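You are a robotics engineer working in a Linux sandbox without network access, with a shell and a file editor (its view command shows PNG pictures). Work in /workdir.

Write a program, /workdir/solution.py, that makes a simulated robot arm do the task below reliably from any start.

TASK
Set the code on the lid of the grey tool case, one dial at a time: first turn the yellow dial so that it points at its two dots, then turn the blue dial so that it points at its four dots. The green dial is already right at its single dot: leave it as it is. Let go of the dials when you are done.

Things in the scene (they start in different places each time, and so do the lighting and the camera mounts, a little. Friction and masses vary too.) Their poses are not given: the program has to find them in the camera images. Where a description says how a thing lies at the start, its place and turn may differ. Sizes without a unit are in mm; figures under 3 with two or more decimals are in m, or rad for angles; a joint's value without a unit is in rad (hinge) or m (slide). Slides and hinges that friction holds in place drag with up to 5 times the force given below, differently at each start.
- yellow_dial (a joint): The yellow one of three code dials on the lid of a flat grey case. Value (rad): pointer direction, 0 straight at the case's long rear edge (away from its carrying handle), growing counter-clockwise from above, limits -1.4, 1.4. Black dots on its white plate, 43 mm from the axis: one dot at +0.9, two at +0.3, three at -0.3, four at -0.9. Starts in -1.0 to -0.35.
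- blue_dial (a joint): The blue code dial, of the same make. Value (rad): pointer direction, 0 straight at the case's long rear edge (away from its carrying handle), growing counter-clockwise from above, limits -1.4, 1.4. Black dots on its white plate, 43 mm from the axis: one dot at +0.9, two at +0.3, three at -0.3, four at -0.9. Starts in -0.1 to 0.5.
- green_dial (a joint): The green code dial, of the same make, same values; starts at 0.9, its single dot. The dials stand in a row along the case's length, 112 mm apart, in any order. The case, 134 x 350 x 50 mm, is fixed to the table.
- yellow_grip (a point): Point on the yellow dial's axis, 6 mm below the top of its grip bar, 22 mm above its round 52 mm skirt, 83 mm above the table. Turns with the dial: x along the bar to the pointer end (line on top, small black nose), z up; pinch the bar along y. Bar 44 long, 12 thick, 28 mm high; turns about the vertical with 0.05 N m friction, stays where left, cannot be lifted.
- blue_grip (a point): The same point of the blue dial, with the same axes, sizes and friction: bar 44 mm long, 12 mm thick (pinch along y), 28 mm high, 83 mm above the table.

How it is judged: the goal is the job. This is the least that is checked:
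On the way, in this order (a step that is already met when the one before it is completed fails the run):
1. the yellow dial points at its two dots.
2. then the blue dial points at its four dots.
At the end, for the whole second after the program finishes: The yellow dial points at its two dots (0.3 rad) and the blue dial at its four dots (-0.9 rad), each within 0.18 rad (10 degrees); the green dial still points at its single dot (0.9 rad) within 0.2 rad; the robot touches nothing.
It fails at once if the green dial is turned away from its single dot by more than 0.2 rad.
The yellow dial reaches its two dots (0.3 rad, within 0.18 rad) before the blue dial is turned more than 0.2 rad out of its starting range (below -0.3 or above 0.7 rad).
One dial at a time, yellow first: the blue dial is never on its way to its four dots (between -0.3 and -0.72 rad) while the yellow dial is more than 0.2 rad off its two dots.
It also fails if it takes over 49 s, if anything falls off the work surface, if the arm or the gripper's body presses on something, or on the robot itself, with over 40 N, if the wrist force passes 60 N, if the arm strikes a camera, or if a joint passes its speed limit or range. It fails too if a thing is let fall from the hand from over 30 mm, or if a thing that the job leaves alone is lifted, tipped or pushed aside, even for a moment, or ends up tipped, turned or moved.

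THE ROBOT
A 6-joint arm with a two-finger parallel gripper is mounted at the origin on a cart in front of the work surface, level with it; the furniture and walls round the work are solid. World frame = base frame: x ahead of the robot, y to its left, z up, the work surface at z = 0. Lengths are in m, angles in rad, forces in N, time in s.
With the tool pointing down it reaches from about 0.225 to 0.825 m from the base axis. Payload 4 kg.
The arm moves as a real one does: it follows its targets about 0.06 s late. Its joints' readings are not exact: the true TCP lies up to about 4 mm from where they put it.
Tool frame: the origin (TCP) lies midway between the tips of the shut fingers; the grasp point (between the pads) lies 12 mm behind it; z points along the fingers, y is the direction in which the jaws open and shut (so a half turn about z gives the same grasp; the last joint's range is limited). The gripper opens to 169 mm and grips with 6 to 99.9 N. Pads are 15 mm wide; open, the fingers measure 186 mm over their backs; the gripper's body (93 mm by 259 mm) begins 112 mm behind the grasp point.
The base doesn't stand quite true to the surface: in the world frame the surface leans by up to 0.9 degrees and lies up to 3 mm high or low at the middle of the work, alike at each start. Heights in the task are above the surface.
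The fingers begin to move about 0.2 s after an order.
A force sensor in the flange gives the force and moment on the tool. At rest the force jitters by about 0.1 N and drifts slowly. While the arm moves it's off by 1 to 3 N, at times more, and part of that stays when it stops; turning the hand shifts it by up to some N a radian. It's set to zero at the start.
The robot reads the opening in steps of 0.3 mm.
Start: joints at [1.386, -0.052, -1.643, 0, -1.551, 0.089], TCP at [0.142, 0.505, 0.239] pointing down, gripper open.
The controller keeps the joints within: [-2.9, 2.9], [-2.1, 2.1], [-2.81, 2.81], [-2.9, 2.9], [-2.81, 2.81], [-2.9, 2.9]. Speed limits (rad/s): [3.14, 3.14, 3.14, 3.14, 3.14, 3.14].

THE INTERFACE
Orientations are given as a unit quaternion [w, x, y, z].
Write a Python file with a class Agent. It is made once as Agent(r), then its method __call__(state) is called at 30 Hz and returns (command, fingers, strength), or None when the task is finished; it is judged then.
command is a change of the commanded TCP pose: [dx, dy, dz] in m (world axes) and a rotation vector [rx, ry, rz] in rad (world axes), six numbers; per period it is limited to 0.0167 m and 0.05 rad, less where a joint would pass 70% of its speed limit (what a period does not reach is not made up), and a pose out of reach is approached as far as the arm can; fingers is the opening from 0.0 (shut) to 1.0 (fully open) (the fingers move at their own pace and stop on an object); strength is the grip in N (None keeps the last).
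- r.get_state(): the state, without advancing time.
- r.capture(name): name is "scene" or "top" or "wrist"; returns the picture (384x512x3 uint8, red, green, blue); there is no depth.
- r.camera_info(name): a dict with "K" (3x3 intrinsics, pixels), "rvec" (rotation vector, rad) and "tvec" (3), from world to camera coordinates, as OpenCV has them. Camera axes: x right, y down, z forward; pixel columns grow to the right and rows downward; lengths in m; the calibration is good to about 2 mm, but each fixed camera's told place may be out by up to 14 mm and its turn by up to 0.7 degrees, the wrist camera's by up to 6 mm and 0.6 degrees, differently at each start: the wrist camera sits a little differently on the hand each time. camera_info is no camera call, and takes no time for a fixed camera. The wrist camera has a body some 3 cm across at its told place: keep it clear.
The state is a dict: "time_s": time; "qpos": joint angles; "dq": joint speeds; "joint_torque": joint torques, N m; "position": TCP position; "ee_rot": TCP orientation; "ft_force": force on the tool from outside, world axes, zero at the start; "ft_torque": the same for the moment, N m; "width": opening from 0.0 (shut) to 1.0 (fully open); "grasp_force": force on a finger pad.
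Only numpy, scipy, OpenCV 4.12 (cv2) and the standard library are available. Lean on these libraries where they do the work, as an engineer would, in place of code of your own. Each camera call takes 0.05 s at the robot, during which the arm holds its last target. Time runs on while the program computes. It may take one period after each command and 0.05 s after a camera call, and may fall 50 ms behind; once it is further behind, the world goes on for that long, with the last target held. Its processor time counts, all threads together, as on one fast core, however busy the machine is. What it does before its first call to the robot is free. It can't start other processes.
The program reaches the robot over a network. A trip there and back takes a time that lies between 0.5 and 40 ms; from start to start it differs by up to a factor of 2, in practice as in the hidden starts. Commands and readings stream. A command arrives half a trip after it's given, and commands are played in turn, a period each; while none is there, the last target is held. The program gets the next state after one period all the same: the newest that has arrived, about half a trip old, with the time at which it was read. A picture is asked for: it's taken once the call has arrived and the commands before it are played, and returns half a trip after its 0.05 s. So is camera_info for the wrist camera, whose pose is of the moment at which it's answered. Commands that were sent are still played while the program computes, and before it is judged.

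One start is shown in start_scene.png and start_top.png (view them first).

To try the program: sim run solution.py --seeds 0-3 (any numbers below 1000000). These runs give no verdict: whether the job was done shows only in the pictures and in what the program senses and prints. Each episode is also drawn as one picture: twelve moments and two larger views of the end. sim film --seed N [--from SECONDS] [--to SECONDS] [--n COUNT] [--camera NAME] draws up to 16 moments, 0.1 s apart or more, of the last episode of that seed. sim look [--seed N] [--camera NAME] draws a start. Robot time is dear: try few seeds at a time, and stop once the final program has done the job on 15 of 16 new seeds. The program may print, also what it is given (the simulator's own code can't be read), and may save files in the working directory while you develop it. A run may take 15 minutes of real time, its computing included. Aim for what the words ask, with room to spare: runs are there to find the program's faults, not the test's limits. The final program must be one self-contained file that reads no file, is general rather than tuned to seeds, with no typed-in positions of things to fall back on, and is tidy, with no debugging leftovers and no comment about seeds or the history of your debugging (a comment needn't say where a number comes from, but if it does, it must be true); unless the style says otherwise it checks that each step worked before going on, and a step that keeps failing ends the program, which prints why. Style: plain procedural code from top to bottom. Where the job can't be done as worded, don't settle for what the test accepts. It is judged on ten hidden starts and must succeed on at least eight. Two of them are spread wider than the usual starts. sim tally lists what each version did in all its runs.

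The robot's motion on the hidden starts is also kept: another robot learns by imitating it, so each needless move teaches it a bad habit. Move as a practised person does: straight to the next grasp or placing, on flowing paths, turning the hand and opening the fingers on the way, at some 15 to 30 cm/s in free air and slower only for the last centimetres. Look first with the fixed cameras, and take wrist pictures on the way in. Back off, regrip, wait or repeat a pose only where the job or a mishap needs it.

View /workdir/start_scene.png

View /workdir/start_top.png

```bash
cd /workdir; ls -la; sim --help; sim run --help; sim look --help; sim film --help; python3 -c "import cv2,scipy;print(cv2.__version__,scipy.__version__)"; nproc
```

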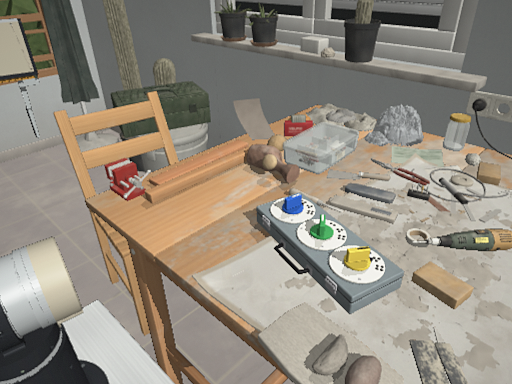

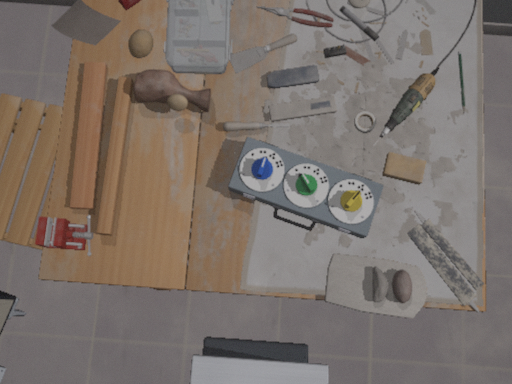

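```text
total 600
drwxr-xr-x  3 agent agent   4096 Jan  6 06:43 .
drwxr-xr-x 23 root  root    4096 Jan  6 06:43 ..
drwxr-xr-x  2 agent agent   4096 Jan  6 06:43 pics
-rw-r--r--  1 agent agent 315077 Jan  1  1970 start_scene.png
-rw-r--r--  1 agent agent 286329 Jan  1  1970 start_top.png
usage: sim [-h] {run,look,film,tally} ...

positional arguments:
  {run,look,film,tally}

options:
  -h, --help            show this help message and exit
usage: sim run [-h] [--seeds SEEDS] [--film] program

positional arguments:
  program

options:
  -h, --help     show this help message and exit
  --seeds SEEDS
  --film
usage: sim look [-h] [--seed SEED] [--camera CAMERA]

options:
  -h, --help       show this help message and exit
  --seed SEED
  --camera CAMERA
usage: sim film [-h] [--seed SEED] [--from START] [--to STOP] [--n N]
                [--camera CAMERA]

options:
  -h, --help       show this help message and exit
  --seed SEED
  --from START
  --to STOP
  --n N
  --camera CAMERA
4.12.0 1.16.1
4
```

```bash
cd /workdir; mkdir -p d; cat > probe.py <<'E'
import numpy as np, cv2, pickle, time, os
class Agent:
    def __init__(s,r):
        s.r=r
        d={'st':r.get_state()}
        for n in ('top','scene','wrist'):
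            d[n]=r.capture(n); d[n+'_i']=r.camera_info(n)
        k=len(os.listdir('d'))
        pickle.dump(d,open('d/p%02d.pkl'%k,'wb'))
        print({k:v for k,v in d.items() if k.endswith('_i') or k=='st'}, r.get_state()['time_s'])
    def __call__(s,st): return None
E
sim run probe.py --seeds 0-7; ls d pics
```

```text
seed 0: ran (1.55 s)
  peaks (forces smoothed over 0.04 s; joint_speed as a share of its limit): {'wrist_N': 0.03, 'joint_speed': 0.0}
  printed:
    {'st': {'time_s': 0.0, 'qpos': array([ 1.38727316, -0.05252579, -1.64531122,  0.00347528, -1.55259432,
            0.08833485]), 'dq': array([ 0.00181931, -0.00113784, -0.00367124, -0.00180189, -0.00276926,
           -0.00020771]), 'joint_torque': array([-1.05930866e-01, -2.39466227e+01,  2.21930011e+01, -1.35455682e+00,
            2.43429799e-02,  1.44254999e-02]), 'position': array([0.13957427, 0.50439877, 0.23719159]), 'ee_rot': array([-1.17845856e-05,  7.96423433e-01,  6.04733918e-01, -2.56973492e-03]), 'ft_force': array([0., 0., 0.]), 'ft_torque': array([-9.07870746e-05, -1.27740314e-03,  7.72714446e-04]), 'grasp_force': 0.0, 'width': 0.9992902767920512}, 'top_i': {'K': array([[585.05475337,   0.        , 247.88072849],
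           [  0.        , 585.05475337, 194.90900673],
           [  0.        ,   0.        ,   1.        ]]), 'rvec': array([ 2.10887052, -2.12669939,  0.23638433]), 'tvec': array([0.061568  , 0.53862517, 1.31346837])}, 'scene_i': {'K': array([[384.79051173,   0.        , 258.22552589],
           [  0.        , 384.79051173, 191.89949618],
           [  0.        ,   0.        ,   1.        ]]), 'rvec': array([ 1.981242  , -0.88683266,  0.44848342]), 'tvec': array([-0.3162959 ,  0.30714237,  0.57594144])}, 'wrist_i': {'K': array([[381.21154444,   0.        , 258.12989294],
           [  0.        , 381.21154444, 191.63933399],
           [  0.        ,   0.        ,   1.        ]]), 'rvec': array([-2.88671795,  0.39396119,  0.05012507]), 'tvec': array([-0.00077557,  0.47985327,  0.58566854])}} 0.2417
seed 1: ran (1.55 s)
  peaks (forces smoothed over 0.04 s; joint_speed as a share of its limit): {'wrist_N': 0.03, 'joint_speed': 0.0}
  printed:
    {'st': {'time_s': 0.0, 'qpos': array([ 1.38727445, -0.05252461, -1.64531303,  0.00347399, -1.55259395,
            0.08833828]), 'dq': array([-0.00067966,  0.00062376, -0.00313825, -0.00044829,  0.00418461,
            0.00294543]), 'joint_torque': array([ -0.10021804, -23.98116815,  22.20603975,  -1.35064451,
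             0.05345429,   0.02842037]), 'position': array([0.13957401, 0.50439829, 0.23719006]), 'ee_rot': array([-1.04166548e-05,  7.96424071e-01,  6.04733076e-01, -2.57027394e-03]), 'ft_force': array([0., 0., 0.]), 'ft_torque': array([0.01480583, 0.00986998, 0.005579  ]), 'grasp_force': 0.0, 'width': 0.9992902767920512}, 'top_i': {'K': array([[585.05475337,   0.        , 247.88072849],
           [  0.        , 585.05475337, 194.90900673],
           [  0.        ,   0.        ,   1.        ]]), 'rvec': array([ 2.11119593, -2.14884854,  0.2103475 ]), 'tvec': array([0.05948115, 0.49484759, 1.31710889])}, 'scene_i': {'K': array([[384.79051173,   0.        , 258.22552589],
           [  0.        , 384.79051173, 191.89949618],
           [  0.        ,   0.        ,   1.        ]]), 'rvec': array([ 1.98982156, -0.86134953,  0.47611174]), 'tvec': array([-0.32832812,  0.31201097,  0.54428224])}, 'wrist_i': {'K': array([[381.21154444,   0.        , 258.12989294],
           [  0.        , 381.21154444, 191.63933399],
           [  0.        ,   0.        ,   1.        ]]), 'rvec': array([-2.88671792,  0.39396174,  0.05012473]), 'tvec': array([-0.0007731 ,  0.47985342,  0.58566931])}} 0.2417
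seed 2: ran (1.57 s)
  peaks (forces smoothed over 0.04 s; joint_speed as a share of its limit): {'wrist_N': 0.03, 'joint_speed': 0.0}
  printed:
    {'st': {'time_s': 0.0, 'qpos': array([ 1.3872762 , -0.05252456, -1.6453122 ,  0.00347516, -1.55259536,
            0.08833932]), 'dq': array([-0.00113031, -0.00163247,  0.00224566,  0.00100595,  0.0024336 ,
           -0.0028649 ]), 'joint_torque': array([-1.05836227e-01, -2.40043900e+01,  2.21919716e+01, -1.35508200e+00,
            2.67334086e-02, -1.50887880e-02]), 'position': array([0.13957264, 0.5043984 , 0.23719043]), 'ee_rot': array([-1.06368379e-05,  7.96423862e-01,  6.04733348e-01, -2.57089702e-03]), 'ft_force': array([0., 0., 0.]), 'ft_torque': array([-0.00022729,  0.00215096,  0.00162203]), 'grasp_force': 0.0, 'width': 0.9992902767920512}, 'top_i': {'K': array([[585.05475337,   0.        , 247.88072849],
           [  0.        , 585.05475337, 194.90900673],
           [  0.        ,   0.        ,   1.        ]]), 'rvec': array([ 2.08735927, -2.14147977,  0.22534724]), 'tvec': array([0.06117145, 0.52535518, 1.34372781])}, 'scene_i': {'K': array([[384.79051173,   0.        , 258.22552589],
           [  0.        , 384.79051173, 191.89949618],
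           [  0.        ,   0.        ,   1.        ]]), 'rvec': array([ 2.00259677, -0.86075644,  0.47373309]), 'tvec': array([-0.32129064,  0.29350013,  0.57616693])}, 'wrist_i': {'K': array([[381.21154444,   0.        , 258.12989294],
           [  0.        , 381.21154444, 191.63933399],
           [  0.        ,   0.        ,   1.        ]]), 'rvec': array([-2.88671806,  0.3939622 ,  0.05012533]), 'tvec': array([-0.00077003,  0.47985124,  0.58566971])}} 0.25
seed 3: ran (1.56 s)
  peaks (forces smoothed over 0.04 s; joint_speed as a share of its limit): {'wrist_N': 0.03, 'joint_speed': 0.0}
  printed:
    {'st': {'time_s': 0.0, 'qpos': array([ 1.38727494, -0.0525248 , -1.64531349,  0.00347501, -1.55259221,
            0.08833759]), 'dq': array([-0.00172543,  0.0017923 ,  0.00034311,  0.0017253 , -0.00046996,
           -0.00201627]), 'joint_torque': array([-1.27885422e-01, -2.40434050e+01,  2.21860366e+01, -1.32552643e+00,
            3.91649411e-02,  1.09906862e-04]), 'position': array([0.13957346, 0.50439892, 0.23718985]), 'ee_rot': array([-1.12902943e-05,  7.96423724e-01,  6.04733533e-01, -2.57007280e-03]), 'ft_force': array([0., 0., 0.]), 'ft_torque': array([-0.01165581,  0.00182562,  0.00888552]), 'grasp_force': 0.0, 'width': 0.9992902767920512}, 'top_i': {'K': array([[585.05475337,   0.        , 247.88072849],
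           [  0.        , 585.05475337, 194.90900673],
           [  0.        ,   0.        ,   1.        ]]), 'rvec': array([ 2.15036996, -2.10580707,  0.22100374]), 'tvec': array([0.02849689, 0.51892197, 1.34267444])}, 'scene_i': {'K': array([[384.79051173,   0.        , 258.22552589],
           [  0.        , 384.79051173, 191.89949618],
           [  0.        ,   0.        ,   1.        ]]), 'rvec': array([ 2.01966333, -0.80366701,  0.48154049]), 'tvec': array([-0.32249559,  0.29718891,  0.5671928 ])}, 'wrist_i': {'K': array([[381.21154444,   0.        , 258.12989294],
           [  0.        , 381.21154444, 191.63933399],
           [  0.        ,   0.        ,   1.        ]]), 'rvec': array([-2.88671795,  0.39396119,  0.05012507]), 'tvec': array([-0.00077412,  0.47985317,  0.58566899])}} 0.25
seed 4: ran (1.56 s)
  peaks (forces smoothed over 0.04 s; joint_speed as a share of its limit): {'wrist_N': 0.03, 'joint_speed': 0.0}
  printed:
    {'st': {'time_s': 0.0, 'qpos': array([ 1.38727476, -0.05252455, -1.64531256,  0.00347605, -1.55259368,
            0.08833751]), 'dq': array([-0.00038271,  0.00084246, -0.00108024, -0.00191094, -0.00142398,
            0.0006519 ]), 'joint_torque': array([-1.10430554e-01, -2.40248302e+01,  2.21859186e+01, -1.34463490e+00,
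            3.17348486e-03, -1.05283110e-02]), 'position': array([0.13957312, 0.50439877, 0.23719018]), 'ee_rot': array([-1.14097800e-05,  7.96423757e-01,  6.04733488e-01, -2.57071432e-03]), 'ft_force': array([0., 0., 0.]), 'ft_torque': array([ 0.00206765, -0.00386719,  0.01809656]), 'grasp_force': 0.0, 'width': 0.9992902767920512}, 'top_i': {'K': array([[585.05475337,   0.        , 247.88072849],
           [  0.        , 585.05475337, 194.90900673],
           [  0.        ,   0.        ,   1.        ]]), 'rvec': array([ 2.03477651, -2.19486456,  0.23840641]), 'tvec': array([0.07745025, 0.52718212, 1.29680249])}, 'scene_i': {'K': array([[384.79051173,   0.        , 258.22552589],
           [  0.        , 384.79051173, 191.89949618],
           [  0.        ,   0.        ,   1.        ]]), 'rvec': array([ 2.03117351, -0.87997563,  0.46984495]), 'tvec': array([-0.32167312,  0.30969495,  0.57260598])}, 'wrist_i': {'K': array([[381.21154444,   0.        , 258.12989294],
           [  0.        , 381.21154444, 191.63933399],
           [  0.        ,   0.        ,   1.        ]]), 'rvec': array([-2.88671806,  0.3939622 ,  0.05012533]), 'tvec': array([-0.00077248,  0.47985401,  0.58566945])}} 0.25
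seed 5: ran (1.57 s)
  peaks (forces smoothed over 0.04 s; joint_speed as a share of its limit): {'wrist_N': 0.03, 'joint_speed': 0.0}
  printed:
    {'st': {'time_s': 0.0, 'qpos': array([ 1.38727504, -0.05252593, -1.6453129 ,  0.00347304, -1.55259343,
            0.08833588]), 'dq': array([ 0.0009942 ,  0.00380058, -0.00181415, -0.00352326,  0.00135768,
           -0.00026453]), 'joint_torque': array([-1.07824736e-01, -2.40731136e+01,  2.21595319e+01, -1.33249264e+00,
           -3.89715576e-03,  1.61526669e-02]), 'position': array([0.13957413, 0.50439855, 0.23719087]), 'ee_rot': array([-1.07275141e-05,  7.96423164e-01,  6.04734275e-01, -2.56922502e-03]), 'ft_force': array([0., 0., 0.]), 'ft_torque': array([-0.01741597, -0.00612539, -0.00148582]), 'grasp_force': 0.0, 'width': 0.9992902767920512}, 'top_i': {'K': array([[585.05475337,   0.        , 247.88072849],
           [  0.        , 585.05475337, 194.90900673],
           [  0.        ,   0.        ,   1.        ]]), 'rvec': array([ 2.06952461, -2.15474064,  0.24499761]), 'tvec': array([0.06203452, 0.52323251, 1.32956053])}, 'scene_i': {'K': array([[384.79051173,   0.        , 258.22552589],
           [  0.        , 384.79051173, 191.89949618],
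           [  0.        ,   0.        ,   1.        ]]), 'rvec': array([ 1.96365313, -0.87575992,  0.48722274]), 'tvec': array([-0.31551801,  0.33030062,  0.53414869])}, 'wrist_i': {'K': array([[381.21154444,   0.        , 258.12989294],
           [  0.        , 381.21154444, 191.63933399],
           [  0.        ,   0.        ,   1.        ]]), 'rvec': array([-2.88671806,  0.3939622 ,  0.05012533]), 'tvec': array([-0.00077162,  0.47985128,  0.58566919])}} 0.2583
seed 6: ran (1.57 s)
  peaks (forces smoothed over 0.04 s; joint_speed as a share of its limit): {'wrist_N': 0.03, 'joint_speed': 0.0}
  printed:
    {'st': {'time_s': 0.0, 'qpos': array([ 1.38727304, -0.05252614, -1.64531295,  0.00347446, -1.55259579,
            0.08833909]), 'dq': array([-0.00194133,  0.00310238,  0.00021386, -0.00219627, -0.00091379,
            0.0009215 ]), 'joint_torque': array([-1.18622446e-01, -2.40276107e+01,  2.21902285e+01, -1.31994709e+00,
            5.19457530e-02,  1.56678730e-02]), 'position': array([0.13957442, 0.50439744, 0.23719088]), 'ee_rot': array([-1.05143425e-05,  7.96424745e-01,  6.04732187e-01, -2.57051375e-03]), 'ft_force': array([0., 0., 0.]), 'ft_torque': array([ 0.00215412, -0.01165504,  0.00803658]), 'grasp_force': 0.0, 'width': 0.9992902767920512}, 'top_i': {'K': array([[585.05475337,   0.        , 247.88072849],
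           [  0.        , 585.05475337, 194.90900673],
           [  0.        ,   0.        ,   1.        ]]), 'rvec': array([ 2.18835216, -2.05509005,  0.23321992]), 'tvec': array([0.00193427, 0.51222858, 1.34248123])}, 'scene_i': {'K': array([[384.79051173,   0.        , 258.22552589],
           [  0.        , 384.79051173, 191.89949618],
           [  0.        ,   0.        ,   1.        ]]), 'rvec': array([ 1.99484791, -0.87766251,  0.4638848 ]), 'tvec': array([-0.31340134,  0.33883636,  0.55580462])}, 'wrist_i': {'K': array([[381.21154444,   0.        , 258.12989294],
           [  0.        , 381.21154444, 191.63933399],
           [  0.        ,   0.        ,   1.        ]]), 'rvec': array([-2.88671806,  0.3939622 ,  0.05012533]), 'tvec': array([-0.00077306,  0.47985374,  0.5856692 ])}} 0.2583
seed 7: ran (1.54 s)
  peaks (forces smoothed over 0.04 s; joint_speed as a share of its limit): {'wrist_N': 0.03, 'joint_speed': 0.0}
  printed:
    {'st': {'time_s': 0.0, 'qpos': array([ 1.38727352, -0.05252451, -1.64531322,  0.00347254, -1.55259367,
            0.0883363 ]), 'dq': array([-1.42878912e-03,  1.23239220e-04,  1.38576322e-04,  2.75594922e-05,
            3.24039780e-03, -2.29657935e-03]), 'joint_torque': array([-1.11114610e-01, -2.39979088e+01,  2.21688758e+01, -1.29482330e+00,
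            6.54745421e-03, -3.27487302e-02]), 'position': array([0.13957505, 0.50439809, 0.23718998]), 'ee_rot': array([-9.87959161e-06,  7.96423748e-01,  6.04733503e-01, -2.56978928e-03]), 'ft_force': array([0., 0., 0.]), 'ft_torque': array([ 0.01373459, -0.0047873 , -0.0126812 ]), 'grasp_force': 0.0, 'width': 0.9992902767920512}, 'top_i': {'K': array([[585.05475337,   0.        , 247.88072849],
           [  0.        , 585.05475337, 194.90900673],
           [  0.        ,   0.        ,   1.        ]]), 'rvec': array([ 2.12447135, -2.14158082,  0.25478853]), 'tvec': array([0.02573162, 0.51479404, 1.30933184])}, 'scene_i': {'K': array([[384.79051173,   0.        , 258.22552589],
           [  0.        , 384.79051173, 191.89949618],
           [  0.        ,   0.        ,   1.        ]]), 'rvec': array([ 1.94412726, -0.89716834,  0.49720359]), 'tvec': array([-0.31554283,  0.31944105,  0.55139252])}, 'wrist_i': {'K': array([[381.21154444,   0.        , 258.12989294],
           [  0.        , 381.21154444, 191.63933399],
           [  0.        ,   0.        ,   1.        ]]), 'rvec': array([-2.88671784,  0.39396217,  0.05012507]), 'tvec': array([-0.00077136,  0.47985515,  0.58567025])}} 0.2333
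8 run
d:
p00.pkl
p01.pkl
p02.pkl
p03.pkl
p04.pkl
p05.pkl
p06.pkl
p07.pkl

pics:
```

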